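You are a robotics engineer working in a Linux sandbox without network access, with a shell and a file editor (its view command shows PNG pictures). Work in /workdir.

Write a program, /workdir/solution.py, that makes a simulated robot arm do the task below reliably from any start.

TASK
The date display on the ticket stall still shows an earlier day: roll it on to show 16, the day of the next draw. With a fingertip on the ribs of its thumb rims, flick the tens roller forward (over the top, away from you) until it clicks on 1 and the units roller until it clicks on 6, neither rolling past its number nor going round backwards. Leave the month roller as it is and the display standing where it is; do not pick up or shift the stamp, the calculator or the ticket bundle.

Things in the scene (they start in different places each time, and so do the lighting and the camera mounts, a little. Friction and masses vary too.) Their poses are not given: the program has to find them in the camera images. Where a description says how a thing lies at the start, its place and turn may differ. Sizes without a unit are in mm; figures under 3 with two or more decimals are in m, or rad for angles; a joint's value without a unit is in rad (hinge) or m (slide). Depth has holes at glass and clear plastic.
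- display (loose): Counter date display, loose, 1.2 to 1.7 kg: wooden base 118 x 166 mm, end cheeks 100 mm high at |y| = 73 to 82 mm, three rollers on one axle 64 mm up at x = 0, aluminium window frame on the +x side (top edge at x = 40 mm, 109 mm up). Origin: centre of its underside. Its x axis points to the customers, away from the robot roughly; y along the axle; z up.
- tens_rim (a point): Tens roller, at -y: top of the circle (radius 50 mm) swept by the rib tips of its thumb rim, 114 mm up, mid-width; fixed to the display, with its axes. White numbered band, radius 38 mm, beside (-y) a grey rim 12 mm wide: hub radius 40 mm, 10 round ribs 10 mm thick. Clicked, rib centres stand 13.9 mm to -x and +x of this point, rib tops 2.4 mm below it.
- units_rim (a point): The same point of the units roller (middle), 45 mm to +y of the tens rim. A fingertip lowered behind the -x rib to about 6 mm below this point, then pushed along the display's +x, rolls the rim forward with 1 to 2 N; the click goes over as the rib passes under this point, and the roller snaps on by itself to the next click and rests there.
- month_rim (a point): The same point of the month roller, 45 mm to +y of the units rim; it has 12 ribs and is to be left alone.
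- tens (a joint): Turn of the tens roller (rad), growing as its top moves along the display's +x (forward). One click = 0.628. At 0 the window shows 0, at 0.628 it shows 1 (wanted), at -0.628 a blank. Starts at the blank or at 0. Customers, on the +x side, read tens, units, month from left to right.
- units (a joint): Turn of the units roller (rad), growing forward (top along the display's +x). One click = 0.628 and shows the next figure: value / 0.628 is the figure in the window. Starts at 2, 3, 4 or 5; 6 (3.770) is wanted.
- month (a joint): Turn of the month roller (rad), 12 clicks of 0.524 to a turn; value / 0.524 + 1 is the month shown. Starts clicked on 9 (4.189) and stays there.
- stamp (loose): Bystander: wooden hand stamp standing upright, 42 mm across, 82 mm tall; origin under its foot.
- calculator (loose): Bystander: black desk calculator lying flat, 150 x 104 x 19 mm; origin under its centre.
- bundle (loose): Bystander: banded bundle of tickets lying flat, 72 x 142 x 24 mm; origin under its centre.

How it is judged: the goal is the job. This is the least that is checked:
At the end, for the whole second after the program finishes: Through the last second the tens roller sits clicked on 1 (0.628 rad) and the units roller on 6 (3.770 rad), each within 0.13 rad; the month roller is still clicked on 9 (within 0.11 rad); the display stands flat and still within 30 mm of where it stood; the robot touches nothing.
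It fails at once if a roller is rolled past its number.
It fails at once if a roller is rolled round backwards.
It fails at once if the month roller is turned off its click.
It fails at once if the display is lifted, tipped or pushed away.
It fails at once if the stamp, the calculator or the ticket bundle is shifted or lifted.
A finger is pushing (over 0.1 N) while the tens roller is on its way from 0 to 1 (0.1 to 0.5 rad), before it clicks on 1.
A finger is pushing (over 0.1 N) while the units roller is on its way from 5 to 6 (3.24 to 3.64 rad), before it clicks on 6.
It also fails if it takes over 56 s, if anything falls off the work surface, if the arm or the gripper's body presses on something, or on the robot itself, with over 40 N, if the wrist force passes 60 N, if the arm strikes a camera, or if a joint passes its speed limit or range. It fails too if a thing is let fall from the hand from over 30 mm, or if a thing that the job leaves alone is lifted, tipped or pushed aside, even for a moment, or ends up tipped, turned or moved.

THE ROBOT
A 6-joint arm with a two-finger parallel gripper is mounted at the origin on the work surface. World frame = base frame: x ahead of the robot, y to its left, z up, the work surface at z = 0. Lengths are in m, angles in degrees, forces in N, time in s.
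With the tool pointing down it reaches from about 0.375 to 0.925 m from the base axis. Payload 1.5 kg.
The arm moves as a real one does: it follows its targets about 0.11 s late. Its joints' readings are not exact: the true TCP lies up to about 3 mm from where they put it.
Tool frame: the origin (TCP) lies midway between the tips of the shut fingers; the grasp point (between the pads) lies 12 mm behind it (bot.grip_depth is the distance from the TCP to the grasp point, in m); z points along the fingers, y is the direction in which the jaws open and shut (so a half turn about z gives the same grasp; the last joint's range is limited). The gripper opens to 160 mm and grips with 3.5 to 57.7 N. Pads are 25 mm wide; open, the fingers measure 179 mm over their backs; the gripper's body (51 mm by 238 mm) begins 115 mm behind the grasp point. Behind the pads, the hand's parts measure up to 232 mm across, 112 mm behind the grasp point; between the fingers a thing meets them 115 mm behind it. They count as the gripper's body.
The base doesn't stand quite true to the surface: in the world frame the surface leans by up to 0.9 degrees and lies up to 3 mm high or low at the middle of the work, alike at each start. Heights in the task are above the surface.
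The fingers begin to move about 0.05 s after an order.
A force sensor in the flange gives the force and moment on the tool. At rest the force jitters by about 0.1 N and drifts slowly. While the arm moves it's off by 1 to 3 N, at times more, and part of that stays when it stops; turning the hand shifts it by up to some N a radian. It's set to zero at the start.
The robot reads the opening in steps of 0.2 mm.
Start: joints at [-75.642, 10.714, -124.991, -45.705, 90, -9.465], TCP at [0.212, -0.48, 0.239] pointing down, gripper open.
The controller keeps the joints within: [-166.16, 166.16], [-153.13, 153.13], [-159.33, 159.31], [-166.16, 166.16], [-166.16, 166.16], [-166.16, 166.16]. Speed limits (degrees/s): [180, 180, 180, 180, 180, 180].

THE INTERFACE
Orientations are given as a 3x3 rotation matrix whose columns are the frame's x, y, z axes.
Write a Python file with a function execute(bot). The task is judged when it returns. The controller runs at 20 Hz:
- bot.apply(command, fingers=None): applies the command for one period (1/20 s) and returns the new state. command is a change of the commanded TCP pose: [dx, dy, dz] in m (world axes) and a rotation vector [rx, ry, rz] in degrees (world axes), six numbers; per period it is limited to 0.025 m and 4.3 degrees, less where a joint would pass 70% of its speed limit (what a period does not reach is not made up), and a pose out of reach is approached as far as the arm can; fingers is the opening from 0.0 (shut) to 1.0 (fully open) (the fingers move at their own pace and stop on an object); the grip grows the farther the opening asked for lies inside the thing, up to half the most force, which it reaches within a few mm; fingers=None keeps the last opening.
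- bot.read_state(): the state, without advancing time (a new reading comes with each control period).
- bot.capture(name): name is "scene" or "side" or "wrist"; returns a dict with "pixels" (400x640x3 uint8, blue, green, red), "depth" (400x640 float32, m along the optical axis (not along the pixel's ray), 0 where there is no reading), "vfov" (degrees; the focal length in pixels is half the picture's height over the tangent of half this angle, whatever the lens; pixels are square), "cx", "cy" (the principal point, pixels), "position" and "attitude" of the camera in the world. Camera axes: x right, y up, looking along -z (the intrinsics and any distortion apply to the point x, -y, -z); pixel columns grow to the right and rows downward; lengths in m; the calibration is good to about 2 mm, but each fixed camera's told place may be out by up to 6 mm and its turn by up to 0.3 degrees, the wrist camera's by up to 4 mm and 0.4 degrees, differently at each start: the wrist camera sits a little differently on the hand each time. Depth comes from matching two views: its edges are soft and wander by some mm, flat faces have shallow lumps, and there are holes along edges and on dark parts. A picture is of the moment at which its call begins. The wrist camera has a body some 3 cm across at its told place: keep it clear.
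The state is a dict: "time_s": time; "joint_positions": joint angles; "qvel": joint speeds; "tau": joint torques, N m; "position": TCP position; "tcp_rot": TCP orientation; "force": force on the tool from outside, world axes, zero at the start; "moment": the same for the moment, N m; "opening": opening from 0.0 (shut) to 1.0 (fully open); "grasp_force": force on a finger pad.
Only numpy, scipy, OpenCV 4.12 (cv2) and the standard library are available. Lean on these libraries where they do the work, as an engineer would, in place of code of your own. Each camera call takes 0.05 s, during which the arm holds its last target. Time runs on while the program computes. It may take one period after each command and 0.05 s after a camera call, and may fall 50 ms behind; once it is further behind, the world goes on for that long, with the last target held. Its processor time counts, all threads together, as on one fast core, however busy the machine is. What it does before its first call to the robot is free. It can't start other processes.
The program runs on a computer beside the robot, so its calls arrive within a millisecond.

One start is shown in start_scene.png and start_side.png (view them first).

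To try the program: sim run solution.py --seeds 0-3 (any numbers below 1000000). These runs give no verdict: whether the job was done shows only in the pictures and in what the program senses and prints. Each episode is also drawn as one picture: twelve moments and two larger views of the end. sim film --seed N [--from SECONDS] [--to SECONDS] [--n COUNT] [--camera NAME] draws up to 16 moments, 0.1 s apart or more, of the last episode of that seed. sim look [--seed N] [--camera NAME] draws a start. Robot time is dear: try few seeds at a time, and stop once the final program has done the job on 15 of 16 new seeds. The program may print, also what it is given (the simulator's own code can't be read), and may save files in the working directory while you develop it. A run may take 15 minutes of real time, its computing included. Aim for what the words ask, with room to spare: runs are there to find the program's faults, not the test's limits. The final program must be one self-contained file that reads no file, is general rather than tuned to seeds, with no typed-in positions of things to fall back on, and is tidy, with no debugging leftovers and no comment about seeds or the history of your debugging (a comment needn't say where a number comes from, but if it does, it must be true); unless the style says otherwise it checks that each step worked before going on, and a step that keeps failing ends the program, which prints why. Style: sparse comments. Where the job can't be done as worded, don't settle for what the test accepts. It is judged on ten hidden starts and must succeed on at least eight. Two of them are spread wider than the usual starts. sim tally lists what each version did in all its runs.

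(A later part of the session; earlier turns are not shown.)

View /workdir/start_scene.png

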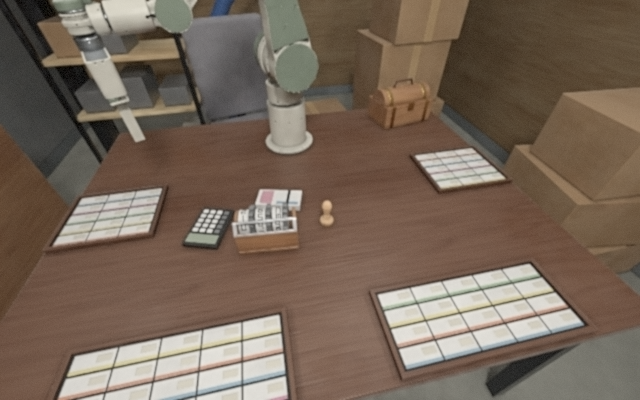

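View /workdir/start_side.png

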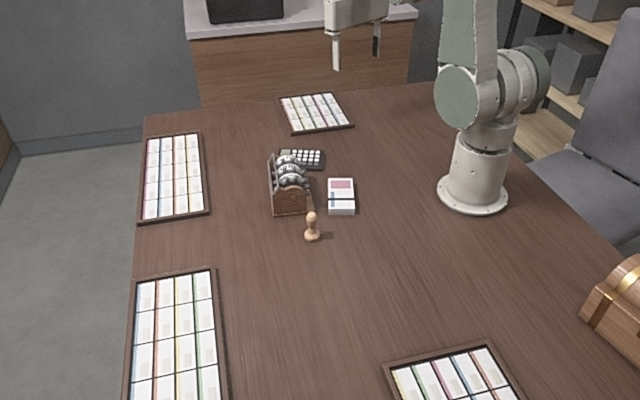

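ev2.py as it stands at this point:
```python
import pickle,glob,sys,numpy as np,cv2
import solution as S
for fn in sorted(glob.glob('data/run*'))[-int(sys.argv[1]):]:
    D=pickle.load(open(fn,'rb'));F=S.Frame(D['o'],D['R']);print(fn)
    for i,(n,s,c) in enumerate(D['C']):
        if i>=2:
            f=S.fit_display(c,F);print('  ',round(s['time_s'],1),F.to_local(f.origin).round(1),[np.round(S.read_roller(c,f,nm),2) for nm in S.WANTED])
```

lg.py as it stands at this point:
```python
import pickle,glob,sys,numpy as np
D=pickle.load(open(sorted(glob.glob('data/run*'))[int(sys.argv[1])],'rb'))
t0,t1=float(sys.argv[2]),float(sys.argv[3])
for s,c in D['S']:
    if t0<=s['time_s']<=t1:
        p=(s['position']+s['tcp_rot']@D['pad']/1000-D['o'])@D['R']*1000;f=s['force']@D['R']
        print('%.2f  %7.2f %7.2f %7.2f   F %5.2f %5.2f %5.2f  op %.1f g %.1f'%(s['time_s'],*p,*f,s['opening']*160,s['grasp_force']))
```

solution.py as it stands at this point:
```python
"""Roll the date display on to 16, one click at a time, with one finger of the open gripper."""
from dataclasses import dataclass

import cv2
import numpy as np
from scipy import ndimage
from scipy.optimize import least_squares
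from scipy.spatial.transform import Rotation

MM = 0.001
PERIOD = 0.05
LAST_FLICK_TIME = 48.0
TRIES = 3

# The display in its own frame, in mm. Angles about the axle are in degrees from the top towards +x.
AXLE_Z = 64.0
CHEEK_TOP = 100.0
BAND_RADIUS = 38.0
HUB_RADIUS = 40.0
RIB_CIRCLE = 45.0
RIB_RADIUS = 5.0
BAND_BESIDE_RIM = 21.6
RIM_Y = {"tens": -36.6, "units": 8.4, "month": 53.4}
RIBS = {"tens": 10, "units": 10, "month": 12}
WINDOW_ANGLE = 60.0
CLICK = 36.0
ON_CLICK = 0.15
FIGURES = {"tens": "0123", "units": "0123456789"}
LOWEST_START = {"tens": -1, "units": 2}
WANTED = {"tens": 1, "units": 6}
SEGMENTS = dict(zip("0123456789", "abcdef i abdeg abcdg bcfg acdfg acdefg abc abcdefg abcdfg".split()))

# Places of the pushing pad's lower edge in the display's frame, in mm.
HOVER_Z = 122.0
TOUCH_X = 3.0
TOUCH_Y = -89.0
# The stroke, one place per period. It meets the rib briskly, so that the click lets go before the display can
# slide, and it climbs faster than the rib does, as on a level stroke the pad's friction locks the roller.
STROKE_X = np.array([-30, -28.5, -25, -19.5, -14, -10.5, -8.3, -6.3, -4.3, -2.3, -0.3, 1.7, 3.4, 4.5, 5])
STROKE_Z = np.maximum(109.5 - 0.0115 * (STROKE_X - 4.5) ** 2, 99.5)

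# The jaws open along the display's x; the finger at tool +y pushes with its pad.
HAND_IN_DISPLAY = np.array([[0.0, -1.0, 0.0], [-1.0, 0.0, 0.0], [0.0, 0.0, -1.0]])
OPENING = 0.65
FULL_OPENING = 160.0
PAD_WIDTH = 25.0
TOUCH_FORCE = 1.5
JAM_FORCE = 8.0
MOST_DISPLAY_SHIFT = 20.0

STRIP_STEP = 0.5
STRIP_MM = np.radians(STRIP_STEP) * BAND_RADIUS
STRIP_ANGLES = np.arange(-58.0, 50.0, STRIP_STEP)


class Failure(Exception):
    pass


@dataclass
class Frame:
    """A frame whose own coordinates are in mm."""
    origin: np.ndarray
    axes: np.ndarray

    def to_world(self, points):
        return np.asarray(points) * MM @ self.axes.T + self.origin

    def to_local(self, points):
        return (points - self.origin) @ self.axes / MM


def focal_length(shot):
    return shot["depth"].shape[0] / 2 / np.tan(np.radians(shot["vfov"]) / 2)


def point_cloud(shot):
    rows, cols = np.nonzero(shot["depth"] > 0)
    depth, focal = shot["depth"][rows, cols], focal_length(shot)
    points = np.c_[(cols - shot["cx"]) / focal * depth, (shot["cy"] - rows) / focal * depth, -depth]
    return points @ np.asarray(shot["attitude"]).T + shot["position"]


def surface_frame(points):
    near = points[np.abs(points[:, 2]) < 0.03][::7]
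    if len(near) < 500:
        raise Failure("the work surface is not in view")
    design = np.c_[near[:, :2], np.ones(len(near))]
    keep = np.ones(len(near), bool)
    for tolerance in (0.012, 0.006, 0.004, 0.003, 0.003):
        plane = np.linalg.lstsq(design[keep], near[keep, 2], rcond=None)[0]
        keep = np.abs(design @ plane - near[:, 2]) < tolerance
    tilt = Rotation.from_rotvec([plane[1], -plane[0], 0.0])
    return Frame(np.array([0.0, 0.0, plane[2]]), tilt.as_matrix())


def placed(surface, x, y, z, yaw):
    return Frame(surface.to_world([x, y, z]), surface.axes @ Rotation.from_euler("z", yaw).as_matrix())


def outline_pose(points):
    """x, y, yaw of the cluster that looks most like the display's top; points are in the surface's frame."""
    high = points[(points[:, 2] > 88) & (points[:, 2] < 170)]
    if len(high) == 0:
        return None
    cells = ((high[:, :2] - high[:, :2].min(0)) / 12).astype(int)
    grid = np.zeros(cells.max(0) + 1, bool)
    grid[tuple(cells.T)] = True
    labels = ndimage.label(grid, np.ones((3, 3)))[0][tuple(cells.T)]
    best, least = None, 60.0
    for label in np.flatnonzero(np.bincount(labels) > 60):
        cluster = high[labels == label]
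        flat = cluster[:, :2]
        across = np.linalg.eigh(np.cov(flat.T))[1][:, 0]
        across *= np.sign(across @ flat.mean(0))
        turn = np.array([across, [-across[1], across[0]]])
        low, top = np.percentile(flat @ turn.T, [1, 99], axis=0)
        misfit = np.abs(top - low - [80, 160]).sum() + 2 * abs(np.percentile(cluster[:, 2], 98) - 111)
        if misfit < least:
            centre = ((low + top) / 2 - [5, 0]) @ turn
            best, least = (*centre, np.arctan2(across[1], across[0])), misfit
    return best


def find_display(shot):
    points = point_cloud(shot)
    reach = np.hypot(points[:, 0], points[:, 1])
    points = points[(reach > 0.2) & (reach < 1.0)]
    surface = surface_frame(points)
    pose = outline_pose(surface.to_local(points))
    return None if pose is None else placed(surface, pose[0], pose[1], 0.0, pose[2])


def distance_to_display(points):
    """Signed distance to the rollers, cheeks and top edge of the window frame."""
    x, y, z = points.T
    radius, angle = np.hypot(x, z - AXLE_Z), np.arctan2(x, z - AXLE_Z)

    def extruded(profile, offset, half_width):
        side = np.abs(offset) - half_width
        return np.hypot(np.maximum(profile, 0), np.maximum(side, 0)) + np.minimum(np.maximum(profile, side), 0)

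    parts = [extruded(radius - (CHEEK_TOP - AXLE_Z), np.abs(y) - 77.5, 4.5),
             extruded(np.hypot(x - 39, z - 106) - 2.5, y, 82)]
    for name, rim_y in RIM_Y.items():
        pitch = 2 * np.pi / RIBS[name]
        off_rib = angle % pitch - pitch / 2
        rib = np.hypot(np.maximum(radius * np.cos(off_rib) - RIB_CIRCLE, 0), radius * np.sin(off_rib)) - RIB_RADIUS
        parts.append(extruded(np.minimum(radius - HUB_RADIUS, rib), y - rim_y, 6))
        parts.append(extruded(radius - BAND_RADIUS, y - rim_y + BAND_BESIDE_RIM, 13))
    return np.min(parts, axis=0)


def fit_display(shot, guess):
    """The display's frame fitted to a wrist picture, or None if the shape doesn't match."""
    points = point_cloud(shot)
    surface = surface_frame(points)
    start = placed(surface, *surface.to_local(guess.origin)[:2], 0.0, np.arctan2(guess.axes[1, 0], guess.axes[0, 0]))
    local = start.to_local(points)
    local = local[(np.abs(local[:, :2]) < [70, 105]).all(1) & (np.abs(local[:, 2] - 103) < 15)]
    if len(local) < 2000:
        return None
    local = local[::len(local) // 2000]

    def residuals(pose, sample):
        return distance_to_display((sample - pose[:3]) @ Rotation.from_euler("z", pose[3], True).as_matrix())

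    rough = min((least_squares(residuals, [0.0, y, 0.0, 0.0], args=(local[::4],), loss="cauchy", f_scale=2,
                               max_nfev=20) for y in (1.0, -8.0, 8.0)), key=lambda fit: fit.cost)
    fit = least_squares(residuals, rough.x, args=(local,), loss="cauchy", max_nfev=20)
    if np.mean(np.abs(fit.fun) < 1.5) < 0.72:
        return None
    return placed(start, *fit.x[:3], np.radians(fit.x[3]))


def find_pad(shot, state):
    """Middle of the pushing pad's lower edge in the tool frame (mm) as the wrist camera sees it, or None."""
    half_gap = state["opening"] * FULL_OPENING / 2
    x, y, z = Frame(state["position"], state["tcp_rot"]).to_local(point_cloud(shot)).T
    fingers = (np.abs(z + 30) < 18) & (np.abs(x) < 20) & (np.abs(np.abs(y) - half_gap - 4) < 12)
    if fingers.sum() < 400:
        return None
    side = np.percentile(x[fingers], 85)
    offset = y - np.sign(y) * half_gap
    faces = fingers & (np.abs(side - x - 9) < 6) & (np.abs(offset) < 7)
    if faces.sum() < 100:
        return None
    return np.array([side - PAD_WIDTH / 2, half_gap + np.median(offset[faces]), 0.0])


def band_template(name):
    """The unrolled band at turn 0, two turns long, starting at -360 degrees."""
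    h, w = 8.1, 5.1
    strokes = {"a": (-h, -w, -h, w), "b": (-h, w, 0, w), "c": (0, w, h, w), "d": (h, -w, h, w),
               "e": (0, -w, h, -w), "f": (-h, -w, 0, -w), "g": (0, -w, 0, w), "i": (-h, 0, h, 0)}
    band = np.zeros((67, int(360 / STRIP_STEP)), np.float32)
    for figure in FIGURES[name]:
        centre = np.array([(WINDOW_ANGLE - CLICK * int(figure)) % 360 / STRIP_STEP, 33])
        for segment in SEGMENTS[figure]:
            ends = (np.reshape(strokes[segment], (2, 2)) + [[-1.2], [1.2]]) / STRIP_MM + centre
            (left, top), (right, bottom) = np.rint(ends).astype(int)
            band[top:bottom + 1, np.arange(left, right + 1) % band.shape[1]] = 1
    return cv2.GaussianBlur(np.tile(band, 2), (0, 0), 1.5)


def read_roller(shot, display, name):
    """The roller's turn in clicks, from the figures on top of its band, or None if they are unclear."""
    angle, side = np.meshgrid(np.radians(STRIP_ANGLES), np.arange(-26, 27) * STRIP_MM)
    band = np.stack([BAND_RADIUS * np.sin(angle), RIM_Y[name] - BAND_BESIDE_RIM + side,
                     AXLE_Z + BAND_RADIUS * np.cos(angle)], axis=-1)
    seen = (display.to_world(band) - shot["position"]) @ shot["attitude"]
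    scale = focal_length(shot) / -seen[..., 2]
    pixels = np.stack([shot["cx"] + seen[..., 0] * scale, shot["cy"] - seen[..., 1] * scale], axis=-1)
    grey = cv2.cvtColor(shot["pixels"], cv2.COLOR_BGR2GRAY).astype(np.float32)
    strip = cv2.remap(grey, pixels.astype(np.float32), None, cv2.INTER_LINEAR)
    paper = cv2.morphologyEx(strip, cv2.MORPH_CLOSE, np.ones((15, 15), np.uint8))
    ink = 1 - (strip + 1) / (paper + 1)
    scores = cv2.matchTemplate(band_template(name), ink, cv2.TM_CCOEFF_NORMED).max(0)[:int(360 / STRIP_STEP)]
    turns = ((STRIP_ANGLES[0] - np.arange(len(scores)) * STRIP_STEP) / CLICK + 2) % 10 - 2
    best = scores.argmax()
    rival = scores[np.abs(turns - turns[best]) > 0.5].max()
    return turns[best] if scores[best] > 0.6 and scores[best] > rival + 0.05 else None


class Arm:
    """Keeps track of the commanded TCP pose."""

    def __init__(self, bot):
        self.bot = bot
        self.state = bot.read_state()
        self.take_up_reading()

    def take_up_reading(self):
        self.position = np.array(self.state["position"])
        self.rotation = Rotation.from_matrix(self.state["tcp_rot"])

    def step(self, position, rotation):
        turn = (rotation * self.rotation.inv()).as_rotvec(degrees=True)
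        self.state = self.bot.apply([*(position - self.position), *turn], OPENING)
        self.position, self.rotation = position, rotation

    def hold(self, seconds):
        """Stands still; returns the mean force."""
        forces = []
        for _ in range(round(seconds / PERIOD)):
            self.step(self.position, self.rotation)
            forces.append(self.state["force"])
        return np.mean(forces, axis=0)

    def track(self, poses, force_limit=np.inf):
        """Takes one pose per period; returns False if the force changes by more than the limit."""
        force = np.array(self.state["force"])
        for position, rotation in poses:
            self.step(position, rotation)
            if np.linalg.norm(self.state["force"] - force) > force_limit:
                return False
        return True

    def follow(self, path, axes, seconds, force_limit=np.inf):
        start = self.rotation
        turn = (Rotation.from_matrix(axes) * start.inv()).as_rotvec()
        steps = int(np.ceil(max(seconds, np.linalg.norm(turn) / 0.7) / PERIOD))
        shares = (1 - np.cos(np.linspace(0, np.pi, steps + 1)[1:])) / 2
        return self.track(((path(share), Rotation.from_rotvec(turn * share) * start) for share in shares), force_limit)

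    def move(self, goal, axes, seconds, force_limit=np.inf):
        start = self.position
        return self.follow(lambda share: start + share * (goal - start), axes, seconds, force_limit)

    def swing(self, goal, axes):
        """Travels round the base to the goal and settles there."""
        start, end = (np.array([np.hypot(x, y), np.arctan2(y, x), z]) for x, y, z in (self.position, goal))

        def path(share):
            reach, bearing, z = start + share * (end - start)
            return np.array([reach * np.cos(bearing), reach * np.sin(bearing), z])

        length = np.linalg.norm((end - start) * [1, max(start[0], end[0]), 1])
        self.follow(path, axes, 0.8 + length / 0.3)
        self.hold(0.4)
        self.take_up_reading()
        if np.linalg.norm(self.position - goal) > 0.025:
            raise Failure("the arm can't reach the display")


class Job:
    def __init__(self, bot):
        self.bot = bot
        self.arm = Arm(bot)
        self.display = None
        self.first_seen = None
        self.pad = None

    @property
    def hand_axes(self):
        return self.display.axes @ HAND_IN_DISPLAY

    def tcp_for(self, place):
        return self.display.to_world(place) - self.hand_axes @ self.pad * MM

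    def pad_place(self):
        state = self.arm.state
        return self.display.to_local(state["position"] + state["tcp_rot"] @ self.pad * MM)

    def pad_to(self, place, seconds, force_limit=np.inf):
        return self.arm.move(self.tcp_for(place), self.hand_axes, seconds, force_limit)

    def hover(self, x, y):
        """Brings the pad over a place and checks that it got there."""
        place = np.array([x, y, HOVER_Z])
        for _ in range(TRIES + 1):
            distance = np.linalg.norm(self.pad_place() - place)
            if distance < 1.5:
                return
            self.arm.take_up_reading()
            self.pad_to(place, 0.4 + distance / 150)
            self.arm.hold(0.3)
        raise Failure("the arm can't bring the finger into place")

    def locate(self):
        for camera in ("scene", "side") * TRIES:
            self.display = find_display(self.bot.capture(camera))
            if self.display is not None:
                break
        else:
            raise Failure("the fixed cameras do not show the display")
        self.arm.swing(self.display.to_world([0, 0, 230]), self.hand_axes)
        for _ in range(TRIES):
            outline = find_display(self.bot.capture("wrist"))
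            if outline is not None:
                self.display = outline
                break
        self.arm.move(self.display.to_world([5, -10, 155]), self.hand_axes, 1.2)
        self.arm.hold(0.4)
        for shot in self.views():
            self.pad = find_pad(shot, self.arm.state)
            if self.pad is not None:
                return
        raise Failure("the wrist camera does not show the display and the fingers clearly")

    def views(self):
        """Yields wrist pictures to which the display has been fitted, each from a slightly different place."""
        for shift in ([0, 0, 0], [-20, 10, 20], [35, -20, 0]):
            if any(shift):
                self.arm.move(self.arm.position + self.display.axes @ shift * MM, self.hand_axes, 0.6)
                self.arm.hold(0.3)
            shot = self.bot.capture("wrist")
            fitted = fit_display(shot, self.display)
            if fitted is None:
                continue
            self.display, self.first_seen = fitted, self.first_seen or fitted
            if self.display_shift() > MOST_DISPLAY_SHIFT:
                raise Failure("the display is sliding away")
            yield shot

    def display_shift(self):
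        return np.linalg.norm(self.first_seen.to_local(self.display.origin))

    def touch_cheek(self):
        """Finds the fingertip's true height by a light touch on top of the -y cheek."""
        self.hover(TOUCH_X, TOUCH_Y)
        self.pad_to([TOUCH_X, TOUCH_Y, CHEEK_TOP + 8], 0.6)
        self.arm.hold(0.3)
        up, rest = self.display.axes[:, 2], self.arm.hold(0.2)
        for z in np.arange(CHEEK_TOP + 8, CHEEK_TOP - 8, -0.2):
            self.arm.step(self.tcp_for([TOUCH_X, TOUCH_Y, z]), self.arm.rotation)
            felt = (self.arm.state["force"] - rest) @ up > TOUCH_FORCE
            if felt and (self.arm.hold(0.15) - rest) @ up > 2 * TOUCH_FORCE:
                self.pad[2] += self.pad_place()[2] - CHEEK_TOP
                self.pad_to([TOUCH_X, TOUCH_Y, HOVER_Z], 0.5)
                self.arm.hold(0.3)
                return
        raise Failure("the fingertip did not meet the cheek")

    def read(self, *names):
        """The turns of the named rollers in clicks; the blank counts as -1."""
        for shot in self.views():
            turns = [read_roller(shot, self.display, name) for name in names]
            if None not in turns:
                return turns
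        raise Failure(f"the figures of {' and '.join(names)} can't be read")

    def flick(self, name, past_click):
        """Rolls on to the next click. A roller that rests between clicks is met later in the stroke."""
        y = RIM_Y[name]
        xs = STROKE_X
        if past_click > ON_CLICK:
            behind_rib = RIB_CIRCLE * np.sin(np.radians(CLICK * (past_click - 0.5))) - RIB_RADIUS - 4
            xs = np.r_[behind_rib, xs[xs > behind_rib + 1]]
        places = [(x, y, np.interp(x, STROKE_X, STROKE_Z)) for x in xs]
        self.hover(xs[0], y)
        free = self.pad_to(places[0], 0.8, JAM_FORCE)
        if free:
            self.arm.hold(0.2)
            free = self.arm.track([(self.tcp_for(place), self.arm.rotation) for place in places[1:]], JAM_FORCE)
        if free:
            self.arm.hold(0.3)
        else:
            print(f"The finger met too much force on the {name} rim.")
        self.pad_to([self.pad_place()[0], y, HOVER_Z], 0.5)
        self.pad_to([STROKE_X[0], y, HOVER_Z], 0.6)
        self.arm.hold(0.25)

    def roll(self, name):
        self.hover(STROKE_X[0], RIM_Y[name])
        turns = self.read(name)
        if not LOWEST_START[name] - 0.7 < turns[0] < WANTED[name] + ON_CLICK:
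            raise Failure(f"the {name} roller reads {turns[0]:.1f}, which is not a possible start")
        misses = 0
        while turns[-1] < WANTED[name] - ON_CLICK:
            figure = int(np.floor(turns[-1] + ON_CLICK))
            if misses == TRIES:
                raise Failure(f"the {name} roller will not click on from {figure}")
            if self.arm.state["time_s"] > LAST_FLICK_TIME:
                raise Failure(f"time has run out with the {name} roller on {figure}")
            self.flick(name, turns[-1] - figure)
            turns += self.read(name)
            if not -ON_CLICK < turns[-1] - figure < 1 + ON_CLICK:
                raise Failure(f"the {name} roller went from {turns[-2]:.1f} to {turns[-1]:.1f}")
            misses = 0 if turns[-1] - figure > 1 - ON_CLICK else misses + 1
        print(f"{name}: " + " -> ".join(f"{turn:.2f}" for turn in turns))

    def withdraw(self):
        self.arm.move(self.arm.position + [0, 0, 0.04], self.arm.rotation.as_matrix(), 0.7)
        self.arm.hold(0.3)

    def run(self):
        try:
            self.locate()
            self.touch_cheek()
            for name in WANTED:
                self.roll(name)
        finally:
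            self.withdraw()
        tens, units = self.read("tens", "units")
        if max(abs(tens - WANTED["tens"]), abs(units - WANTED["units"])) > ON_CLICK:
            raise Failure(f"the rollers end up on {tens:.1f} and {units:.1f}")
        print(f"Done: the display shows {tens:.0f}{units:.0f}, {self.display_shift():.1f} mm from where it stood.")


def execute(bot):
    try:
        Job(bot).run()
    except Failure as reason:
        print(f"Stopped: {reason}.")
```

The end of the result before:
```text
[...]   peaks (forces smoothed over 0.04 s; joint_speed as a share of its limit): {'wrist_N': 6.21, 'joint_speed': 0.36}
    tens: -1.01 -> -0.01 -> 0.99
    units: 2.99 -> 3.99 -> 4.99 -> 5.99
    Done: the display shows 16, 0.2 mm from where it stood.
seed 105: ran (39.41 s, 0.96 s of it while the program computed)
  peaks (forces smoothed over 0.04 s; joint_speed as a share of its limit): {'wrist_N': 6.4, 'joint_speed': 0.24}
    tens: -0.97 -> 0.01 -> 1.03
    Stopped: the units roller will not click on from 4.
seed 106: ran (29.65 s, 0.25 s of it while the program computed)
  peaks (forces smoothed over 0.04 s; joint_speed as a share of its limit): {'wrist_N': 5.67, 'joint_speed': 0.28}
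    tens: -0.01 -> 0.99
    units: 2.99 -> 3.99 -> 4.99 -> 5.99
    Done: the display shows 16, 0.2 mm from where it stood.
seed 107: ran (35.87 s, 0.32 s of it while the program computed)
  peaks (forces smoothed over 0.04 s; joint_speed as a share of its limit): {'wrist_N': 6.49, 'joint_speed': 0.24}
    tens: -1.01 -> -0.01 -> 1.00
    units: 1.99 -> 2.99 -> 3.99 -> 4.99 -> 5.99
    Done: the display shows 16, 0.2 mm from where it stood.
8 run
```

```bash
cd /workdir; cat solution.py wrap.txt > dev.py; sim run dev.py --seeds 105; python3 ev.py 1; python3 ev2.py 1;  python3 lg.py -1 10 40 | awk '$4<111 && $2>-29 && $3>-50' | cut -c1-80 | awk '$NF>0 || NR%4==0'
```

```text
seed 105: ran (35.3 s, 1.05 s of it while the program computed)
  peaks (forces smoothed over 0.04 s; joint_speed as a share of its limit): {'wrist_N': 5.78, 'joint_speed': 0.24}
  printed:
    tens: -0.99 -> 0.00 -> 1.01
    units: 3.49 -> 4.01 -> 5.01 -> 6.01
    Done: the display shows 16, 0.4 mm from where it stood.
seed 105 drawn, picture: /workdir/pics/film_22_105.png
1 run
data/run_17992158318.pkl o [0.586 0.244 0.001] yaw 1.5 pad [-0.3 56.3 -1. ]
   scene [352, 227, 10] [ 3.3 -4.8  5.1] 2.4
   wrist [12] [-1.1 -0.9  4.8] 1.2
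  padpts 3770 1326
   inl [0.82 0.82 0.84 0.82 0.82 0.87 0.88 0.89 0.88] min score/margin [0.87 0.16]
   J [ -76.   11. -125.  -66.   89.   -9.] [  15.   42. -104.  -39.   90.  104.]
   stroke F [-2.1 -1.  -2.1] [0.9 0.6 0.9] g 0.93 contact x -16.3 3.1 g in 0.1..0.3rad 0.12
data/run_17992158318.pkl
   6.3 [-0.3  0.3  0.1] [np.float64(-0.99), np.float64(3.49)]
   13.4 [-0.4  1.2  0.4] [np.float64(-0.99), np.float64(3.5)]
   16.9 [-0.4  1.   0.3] [np.float64(0.0), np.float64(3.5)]
   20.4 [-0.4  1.1  0.3] [np.float64(1.01), np.float64(3.5)]
   21.6 [-0.1  0.2  0.1] [np.float64(1.03), np.float64(3.49)]
   25.7 [ 0.1  0.2 -0. ] [np.float64(1.03), np.float64(4.01)]
   29.2 [-0.   0.3 -0.1] [np.float64(1.03), np.float64(5.01)]
   32.7 [0.  0.3 0. ] [np.float64(1.03), np.float64(6.01)]
   33.9 [ 0.  0. -0.] [np.float64(1.01), np.float64(6.0)]
14.81   -15.94  -37.01  103.84   F  0.12 -0.15 -1.64  op 103.9 g 0.9
14.86   -10.52  -36.86  106.61   F  1.13 -0.63 -0.61  op 103.9 g 0.3
14.91    -6.92  -36.81  108.26   F  1.10 -1.03  0.09  op 103.9 g 0.2
14.96    -5.22  -36.85  108.69   F  0.69 -0.48  0.34  op 103.9 g 0.1
15.01    -4.28  -36.90  108.44   F  0.82 -0.29 -0.51  op 103.9 g 0.1
15.06    -3.06  -36.98  108.23   F  0.24 -0.37 -0.71  op 103.9 g 0.0
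15.26     4.13  -36.94  108.88   F  1.49 -0.49 -0.13  op 103.9 g 0.0
15.46     4.47  -36.89  108.69   F  0.80  0.09 -0.05  op 103.9 g 0.0
15.66     4.20  -36.99  108.58   F  1.20 -0.43 -0.64  op 103.9 g 0.0
18.26   -22.96  -36.28  100.41   F -0.78 -0.76 -1.85  op 103.9 g 0.0
18.31   -16.25  -36.10  103.87   F -0.23 -0.56 -1.85  op 103.9 g 0.9
18.36   -10.70  -36.11  106.65   F  0.92 -0.74  0.35  op 103.9 g 0.4
18.41    -7.11  -36.16  108.29   F  1.32 -0.35  0.30  op 103.9 g 0.2
18.46    -5.40  -36.30  108.72   F  1.22 -0.34  0.47  op 103.9 g 0.1
18.51    -4.47  -36.56  108.41   F  0.74 -0.16 -0.47  op 103.9 g 0.1
18.66     0.85  -36.93  108.56   F  0.89 -0.55 -0.12  op 103.9 g 0.0
18.86     4.62  -37.04  108.73   F  0.96 -0.20 -0.25  op 103.9 g 0.0
19.06     4.47  -36.99  108.66   F  0.83 -0.08 -0.45  op 103.9 g 0.0
19.26     3.55  -37.15  110.04   F  0.39 -0.29 -1.19  op 103.9 g 0.0
23.37    -9.81    8.03  107.87   F  0.87 -0.46  0.27  op 103.9 g 0.0
23.57    -9.53    8.11  107.51   F  0.84 -0.61  0.03  op 103.9 g 0.0
23.77    -7.72    8.00  107.85   F  0.29 -0.49  0.06  op 103.9 g 0.0
23.97     1.63    8.02  109.86   F  0.99 -0.40 -0.21  op 103.9 g 0.0
24.17     4.76    7.89  109.52   F  0.82 -0.50 -0.23  op 103.9 g 0.0
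24.37     4.63    7.89  109.46   F  0.97 -0.61 -0.21  op 103.9 g 0.0
24.57     3.63    7.67  110.73   F  1.18 -0.37 -1.29  op 103.9 g 0.0
27.11   -15.72    8.11  104.43   F  0.51 -0.56 -2.27  op 103.9 g 0.3
27.16    -9.91    8.32  107.49   F  1.40 -0.77 -0.37  op 103.9 g 0.5
27.21    -6.48    8.32  109.06   F  1.22 -0.19 -0.30  op 103.9 g 0.1
27.26    -4.94    8.25  109.37   F  0.81 -0.12  0.19  op 103.9 g 0.1
27.36    -2.76    7.90  108.85   F  0.26 -0.86 -0.56  op 103.9 g 0.0
27.56     4.47    7.97  109.59   F  0.92 -0.64 -0.22  op 103.9 g 0.0
27.76     4.81    8.03  109.37   F  0.72 -0.32 -0.35  op 103.9 g 0.0
27.96     4.58    7.94  109.30   F  0.93 -0.22 -0.21  op 103.9 g 0.0
30.58   -22.68    8.29  100.99   F -0.42 -1.18 -2.30  op 103.9 g 0.0
30.63   -15.97    8.38  104.43   F  0.50 -0.82 -1.46  op 103.9 g 0.6
30.68   -10.24    8.53  107.41   F  1.66 -0.33  0.30  op 103.9 g 0.3
30.73    -6.66    8.55  109.10   F  1.44 -0.71 -0.30  op 103.9 g 0.1
30.78    -5.14    8.48  109.37   F  0.28 -0.13 -0.04  op 103.9 g 0.1
30.83    -4.27    8.30  109.05   F  0.55 -0.71  0.01  op 103.9 g 0.1
30.98     0.97    8.08  109.16   F  1.08 -0.78 -1.19  op 103.9 g 0.0
31.18     4.75    8.10  109.39   F  0.69 -0.32 -0.55  op 103.9 g 0.0
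31.38     4.58    8.12  109.30   F  0.86 -0.24 -0.54  op 103.9 g 0.0
31.58     3.66    7.89  110.60   F  1.35  0.15 -1.39  op 103.9 g 0.0
```

```bash
cd /workdir; ls pics | grep 105; python3 - <<'E'
import cv2,glob
f=sorted(glob.glob('pics/film_*_105.png'))[0];print(f)
im=cv2.imread(f);cv2.imwrite('pics/a.png',cv2.resize(im[740:1080,180:520],None,fx=3,fy=3,interpolation=cv2.INTER_CUBIC));cv2.imwrite('pics/b.png',im)
E
```

View /workdir/pics/a.png

View /workdir/pics/b.png

```text
film_21_105.png
film_22_105.png
pics/film_21_105.png
```

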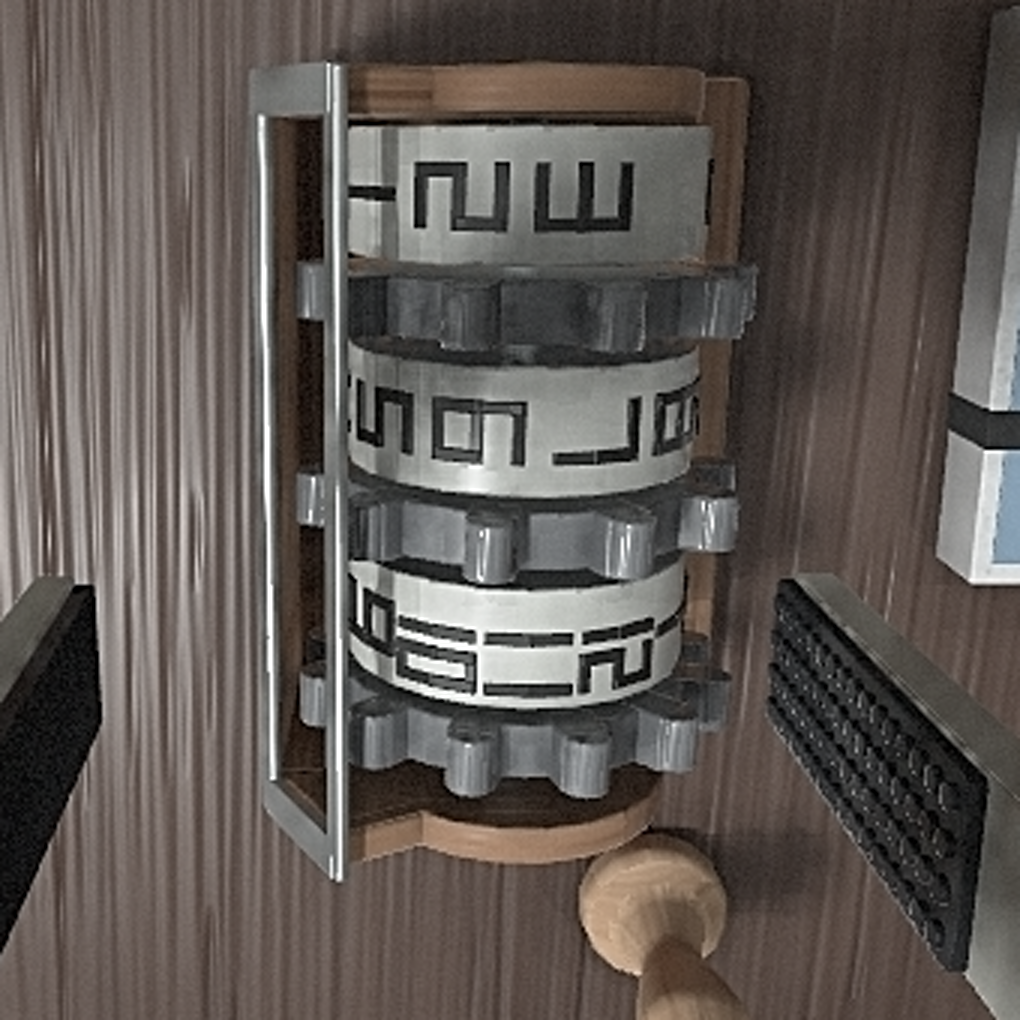

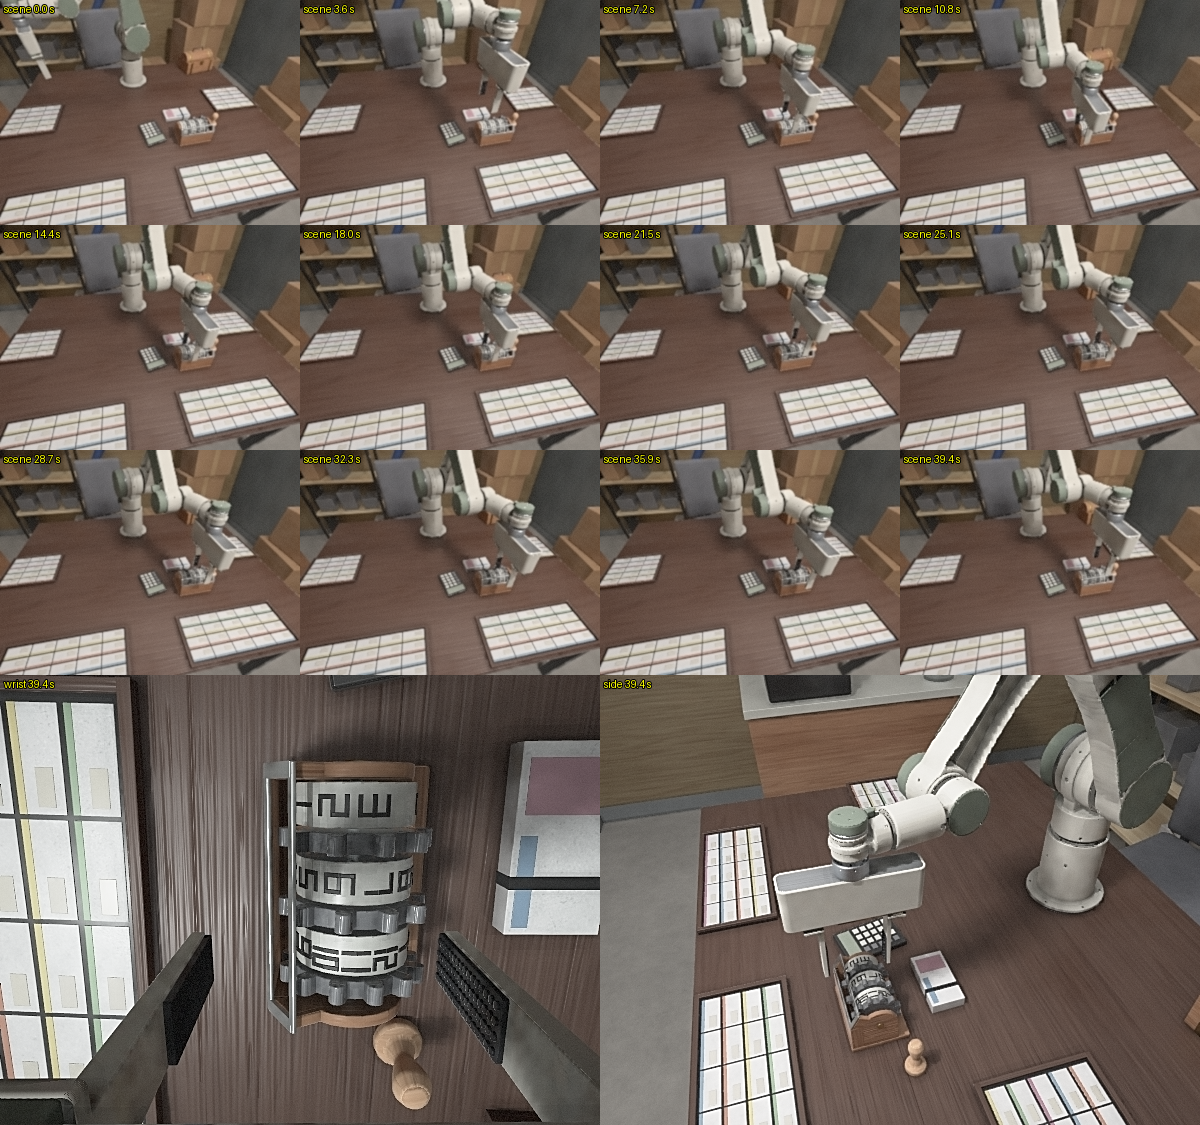

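```bash
cd /workdir; python3 - <<'E'
s=open('solution.py').read()
def rep(a,b):
    global s
    assert s.count(a)==1,a
    s=s.replace(a,b)
rep("-0.3, 1.7, 3.4, 4.5, 5])","-0.3, 1.7, 3.7, 5.5, 6.9, 7.7, 8])")
rep("""# The stroke, one place per period. It meets the rib briskly, so that the click lets go before the display can
# slide, and it climbs faster than the rib does, as on a level stroke the pad's friction locks the roller.
""","""# The stroke, one place per period. It meets the rib briskly, so that the click lets go before the display can
# slide; it climbs faster than the rib, so that the pad's friction can't lock the roller; and it ends just short
# of the next click, so that it carries a roller that fails to snap.
""")
rep('''will not click on from {figure}")''','''will not click on from {turns[-1]:.2f}")''')
open('solution.py','w').write(s)
E
cat solution.py wrap.txt > dev.py; sim run dev.py --seeds 105,3 | grep -v "drawn\|printed"; python3 ev.py 2; for i in -1 -2; do python3 lg.py $i 10 40 | awk '$4<113 && $2>0 && $3>-50 && $NF>0'; done
```

```text
seed 105: ran (35.76 s, 1.06 s of it while the program computed)
  peaks (forces smoothed over 0.04 s; joint_speed as a share of its limit): {'wrist_N': 6.25, 'joint_speed': 0.24}
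    tens: -0.99 -> 0.01 -> 1.03
    units: 3.50 -> 4.01 -> 5.00 -> 6.00
    Done: the display shows 16, 0.3 mm from where it stood.
seed 3: ran (30.54 s, 0.84 s of it while the program computed)
  peaks (forces smoothed over 0.04 s; joint_speed as a share of its limit): {'wrist_N': 4.71, 'joint_speed': 0.26}
    tens: -1.00 -> 0.01 -> 1.03
    units: 4.01 -> 5.00 -> 6.00
    Done: the display shows 16, 0.5 mm from where it stood.
2 run
data/run_17992159156.pkl o [ 0.615 -0.148  0.002] yaw -5.8 pad [-0.8 53.  -2.2]
   scene [357, 233, 7] [-0.7 -1.1 -3.7] -5.2
   wrist [9] [-1.9 -0.2  4. ] -6.5
  padpts 3826 1396
   inl [0.87 0.89 0.9  0.9  0.85 0.84 0.85 0.84] min score/margin [0.9  0.16]
   J [ -76.   11. -125.  -65.   89.   -9.] [ -20.   43. -102.  -42.   91.   76.]
   stroke F [-1.5 -1.1 -2.5] [0.8 1.  1. ] g 0.9 contact x -16.3 -3.3 g in 0.1..0.3rad 0.29
data/run_17992159223.pkl o [0.586 0.244 0.001] yaw 1.5 pad [-0.3 56.4 -1. ]
   scene [352, 227, 10] [ 3.4 -4.8  5.2] 2.4
   wrist [12] [-0.7 -0.9  4.8] 1.1
  padpts 3617 1334
   inl [0.82 0.82 0.83 0.83 0.82 0.88 0.89 0.89 0.88] min score/margin [0.88 0.16]
   J [ -76.   11. -125.  -66.   89.   -9.] [  15.   42. -103.  -39.   90.  104.]
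   stroke F [-1.9 -0.9 -2.6] [0.9 0.9 1.4] g 0.91 contact x -16.2 -4.0 g in 0.1..0.3rad 0.1
```

```bash
cd /workdir; sim run solution.py --seeds 200-207 | grep -v "drawn\|printed"
```

```text
seed 200: ran (33.17 s, 0.37 s of it while the program computed)
  peaks (forces smoothed over 0.04 s; joint_speed as a share of its limit): {'wrist_N': 5.4, 'joint_speed': 0.24}
    tens: -1.00 -> -0.01 -> 0.99
    units: 2.99 -> 3.99 -> 4.99 -> 5.97
    Done: the display shows 16, 0.1 mm from where it stood.
seed 201: ran (36.38 s, 0.42 s of it while the program computed)
  peaks (forces smoothed over 0.04 s; joint_speed as a share of its limit): {'wrist_N': 5.39, 'joint_speed': 0.29}
    tens: -1.01 -> -0.01 -> 0.99
    units: 1.99 -> 2.99 -> 3.99 -> 4.99 -> 5.99
    Done: the display shows 16, 0.3 mm from where it stood.
seed 202: ran (33.24 s, 0.54 s of it while the program computed)
  peaks (forces smoothed over 0.04 s; joint_speed as a share of its limit): {'wrist_N': 5.48, 'joint_speed': 0.22}
    tens: -1.01 -> -0.01 -> 0.99
    units: 2.99 -> 3.99 -> 5.00 -> 5.99
    Done: the display shows 16, 0.1 mm from where it stood.
seed 203: ran (36.27 s, 0.52 s of it while the program computed)
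  peaks (forces smoothed over 0.04 s; joint_speed as a share of its limit): {'wrist_N': 7.51, 'joint_speed': 0.26}
    tens: -1.01 -> -0.01 -> 1.00
    units: 2.00 -> 2.97 -> 3.99 -> 4.99 -> 5.99
    Done: the display shows 16, 0.2 mm from where it stood.
seed 204: ran (33.57 s, 0.37 s of it while the program computed)
  peaks (forces smoothed over 0.04 s; joint_speed as a share of its limit): {'wrist_N': 6.46, 'joint_speed': 0.25}
    tens: -0.01 -> 0.99
    units: 1.97 -> 2.97 -> 3.99 -> 4.99 -> 5.99
    Done: the display shows 16, 0.2 mm from where it stood.
seed 205: ran (37.58 s, 0.48 s of it while the program computed)
  peaks (forces smoothed over 0.04 s; joint_speed as a share of its limit): {'wrist_N': 5.55, 'joint_speed': 0.34}
    tens: -1.01 -> -0.01 -> 0.99
    units: 2.54 -> 2.97 -> 3.99 -> 4.99 -> 5.97
    Done: the display shows 16, 0.3 mm from where it stood.
seed 206: ran (26.12 s, 0.57 s of it while the program computed)
  peaks (forces smoothed over 0.04 s; joint_speed as a share of its limit): {'wrist_N': 6.32, 'joint_speed': 0.31}
    tens: 0.01 -> 1.01
    units: 4.03 -> 5.01 -> 6.01
    Done: the display shows 16, 0.4 mm from where it stood.
seed 207: ran (29.64 s, 0.34 s of it while the program computed)
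  peaks (forces smoothed over 0.04 s; joint_speed as a share of its limit): {'wrist_N': 5.28, 'joint_speed': 0.21}
    tens: -1.01 -> -0.01 -> 0.99
    units: 3.99 -> 4.99 -> 6.00
    Done: the display shows 16, 0.3 mm from where it stood.
8 run
```

```bash
cd /workdir; sim run solution.py --seeds 208-215 | grep -v "drawn\|printed"; sim tally; python3 - <<'E'
import cv2,glob,numpy as np
ims=[]
for s in range(200,216):
    im=cv2.imread(glob.glob(f'pics/film_*_{s}.png')[0])[735:1085,200:520].copy();cv2.putText(im,str(s),(4,20),0,.6,(0,255,255),2);ims.append(im)
cv2.imwrite('pics/a.png',np.vstack([np.hstack(ims[i:i+4]) for i in range(0,16,4)]))
ims=[]
for s in range(200,216):
    im=cv2.imread(glob.glob(f'pics/film_*_{s}.png')[0]);a=im[60:190,60:270];b=im[510:640,960:1170]
    ims.append(np.hstack([a,b]))
cv2.imwrite('pics/b.png',np.vstack([np.hstack(ims[i:i+4]) for i in range(0,16,4)]))
E
```

View /workdir/pics/a.png

View /workdir/pics/b.png

```text
seed 208: ran (34.0 s, 0.25 s of it while the program computed)
  peaks (forces smoothed over 0.04 s; joint_speed as a share of its limit): {'wrist_N': 5.78, 'joint_speed': 0.24}
    tens: -0.01 -> 0.99
    units: 1.99 -> 2.97 -> 3.99 -> 4.99 -> 5.99
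    Done: the display shows 16, 0.3 mm from where it stood.
seed 209: ran (33.33 s, 0.23 s of it while the program computed)
  peaks (forces smoothed over 0.04 s; joint_speed as a share of its limit): {'wrist_N': 7.05, 'joint_speed': 0.35}
    tens: -0.01 -> 0.99
    units: 1.99 -> 2.99 -> 3.99 -> 4.99 -> 5.97
    Done: the display shows 16, 0.2 mm from where it stood.
seed 210: ran (29.77 s, 0.38 s of it while the program computed)
  peaks (forces smoothed over 0.04 s; joint_speed as a share of its limit): {'wrist_N': 5.95, 'joint_speed': 0.22}
    tens: -0.01 -> 0.99
    units: 2.97 -> 3.99 -> 4.99 -> 5.99
    Done: the display shows 16, 0.1 mm from where it stood.
seed 211: ran (22.24 s, 0.14 s of it while the program computed)
  peaks (forces smoothed over 0.04 s; joint_speed as a share of its limit): {'wrist_N': 8.16, 'joint_speed': 0.28}
    tens: -0.01 -> 0.99
    units: 4.99 -> 5.99
    Done: the display shows 16, 0.4 mm from where it stood.
seed 212: ran (22.43 s, 0.38 s of it while the program computed)
  peaks (forces smoothed over 0.04 s; joint_speed as a share of its limit): {'wrist_N': 6.25, 'joint_speed': 0.28}
    tens: -0.01 -> 0.99
    units: 5.00 -> 5.99
    Done: the display shows 16, 0.3 mm from where it stood.
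seed 213: ran (33.74 s, 0.24 s of it while the program computed)
  peaks (forces smoothed over 0.04 s; joint_speed as a share of its limit): {'wrist_N': 4.63, 'joint_speed': 0.22}
    tens: -1.01 -> -0.01 -> 0.99
    units: 2.99 -> 3.99 -> 4.99 -> 5.99
    Done: the display shows 16, 0.3 mm from where it stood.
seed 214: ran (33.24 s, 0.24 s of it while the program computed)
  peaks (forces smoothed over 0.04 s; joint_speed as a share of its limit): {'wrist_N': 4.33, 'joint_speed': 0.2}
    tens: -1.01 -> -0.01 -> 0.99
    units: 3.00 -> 3.99 -> 4.99 -> 5.99
    Done: the display shows 16, 0.2 mm from where it stood.
seed 215: ran (32.37 s, 0.57 s of it while the program computed)
  peaks (forces smoothed over 0.04 s; joint_speed as a share of its limit): {'wrist_N': 5.72, 'joint_speed': 0.28}
    tens: -0.01 -> 1.00
    units: 1.99 -> 2.99 -> 3.99 -> 4.99 -> 5.97
    Done: the display shows 16, 0.3 mm from where it stood.
8 run
version 1, ex1.py: 1 runs, on seeds 0; peak wrist force 1 N, highest fall 0 mm, largest shift of a thing to be left alone 0 mm
version 2, ex2.py: 1 runs, on seeds 1; peak wrist force 1 N, highest fall 0 mm, largest shift of a thing to be left alone 0 mm
version 3, dev.py: 1 runs, on seeds 1; peak wrist force 11 N, highest fall 0 mm, largest shift of a thing to be left alone 6 mm
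version 4, dev.py: 1 runs, on seeds 1; peak wrist force 5 N, highest fall 0 mm, largest shift of a thing to be left alone 0 mm
version 5, dev.py: 4 runs, on seeds 2-5; peak wrist force 7 N, highest fall 0 mm, largest shift of a thing to be left alone 26 mm
version 6, dev.py: 1 runs, on seeds 3; peak wrist force 4 N, highest fall 0 mm, largest shift of a thing to be left alone 0 mm
version 7, dev.py: 5 runs, on seeds 3,5-7,105; peak wrist force 8 N, highest fall 0 mm, largest shift of a thing to be left alone 1 mm
version 8, solution.py: 8 runs, on seeds 100-107; peak wrist force 8 N, highest fall 0 mm, largest shift of a thing to be left alone 0 mm
version 9, dev.py: 2 runs, on seeds 3,105; peak wrist force 6 N, highest fall 0 mm, largest shift of a thing to be left alone 1 mm
version 10, solution.py as it stands: 16 runs, on seeds 200-215; peak wrist force 8 N, highest fall 0 mm, largest shift of a thing to be left alone 0 mm
```

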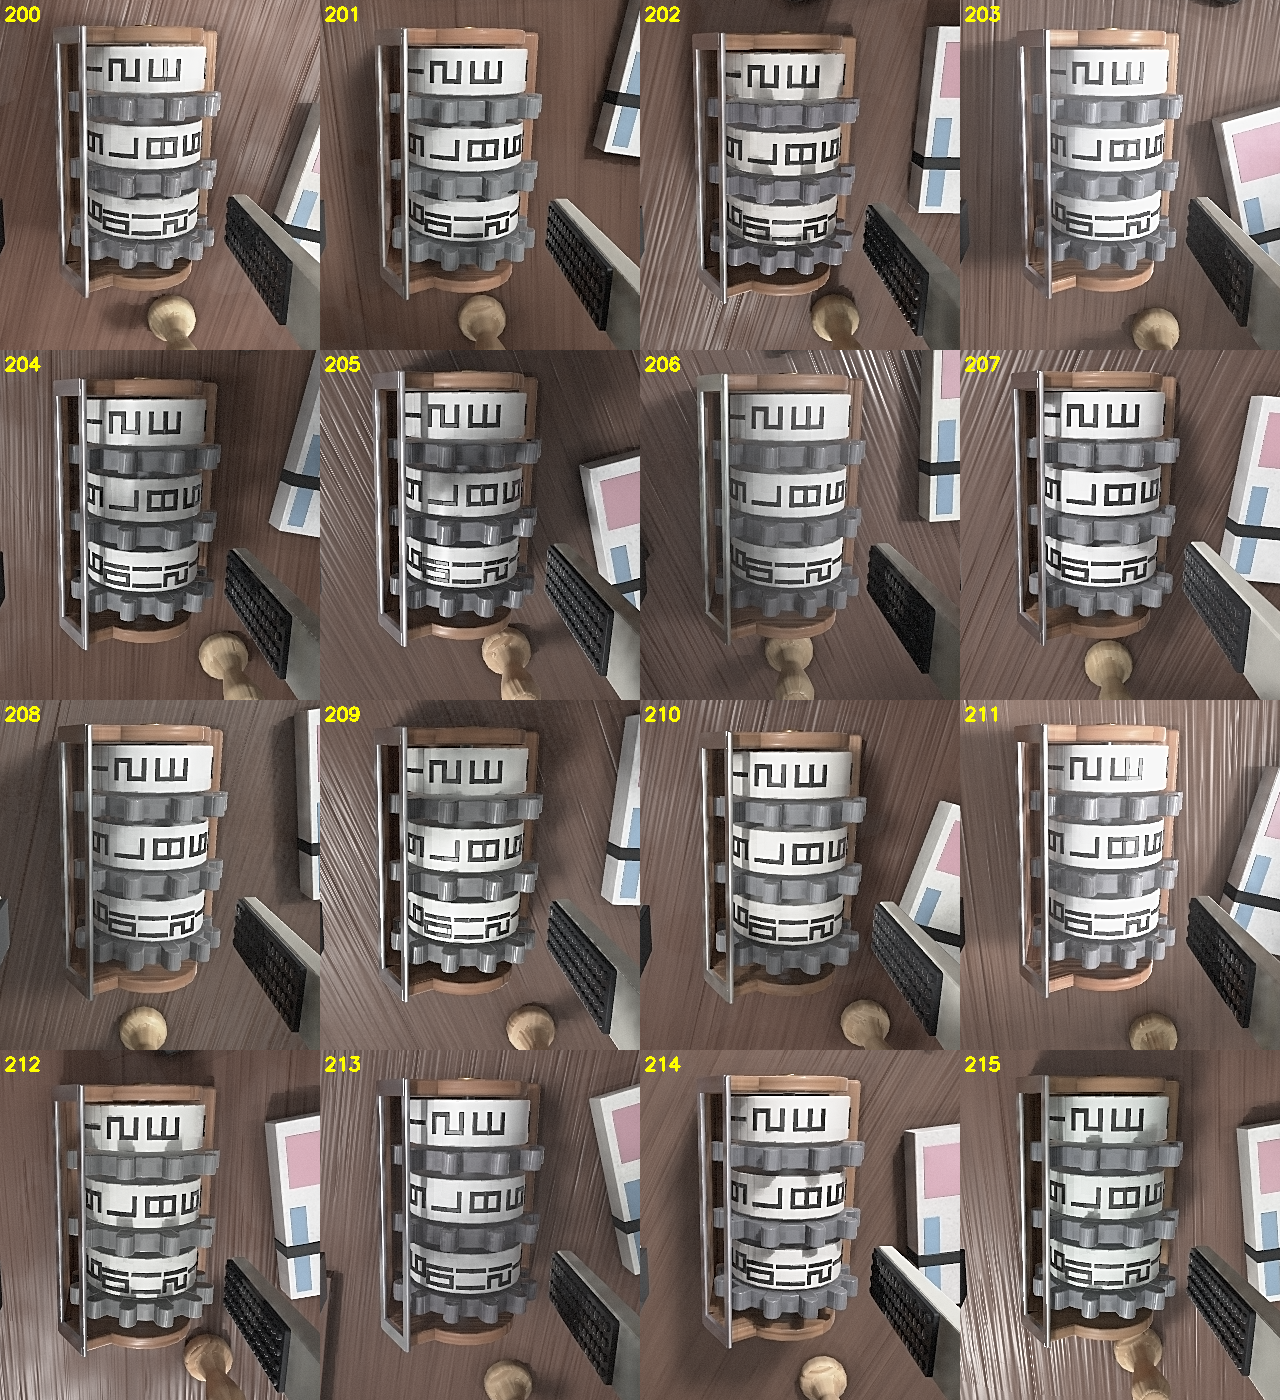

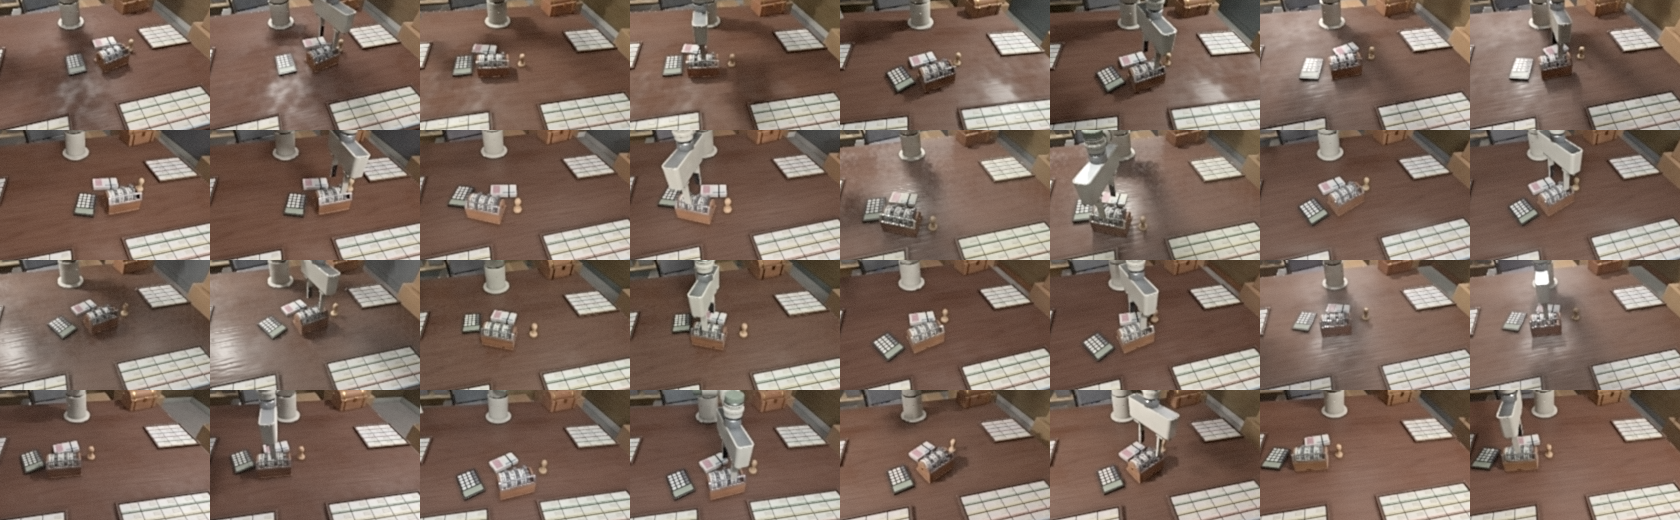

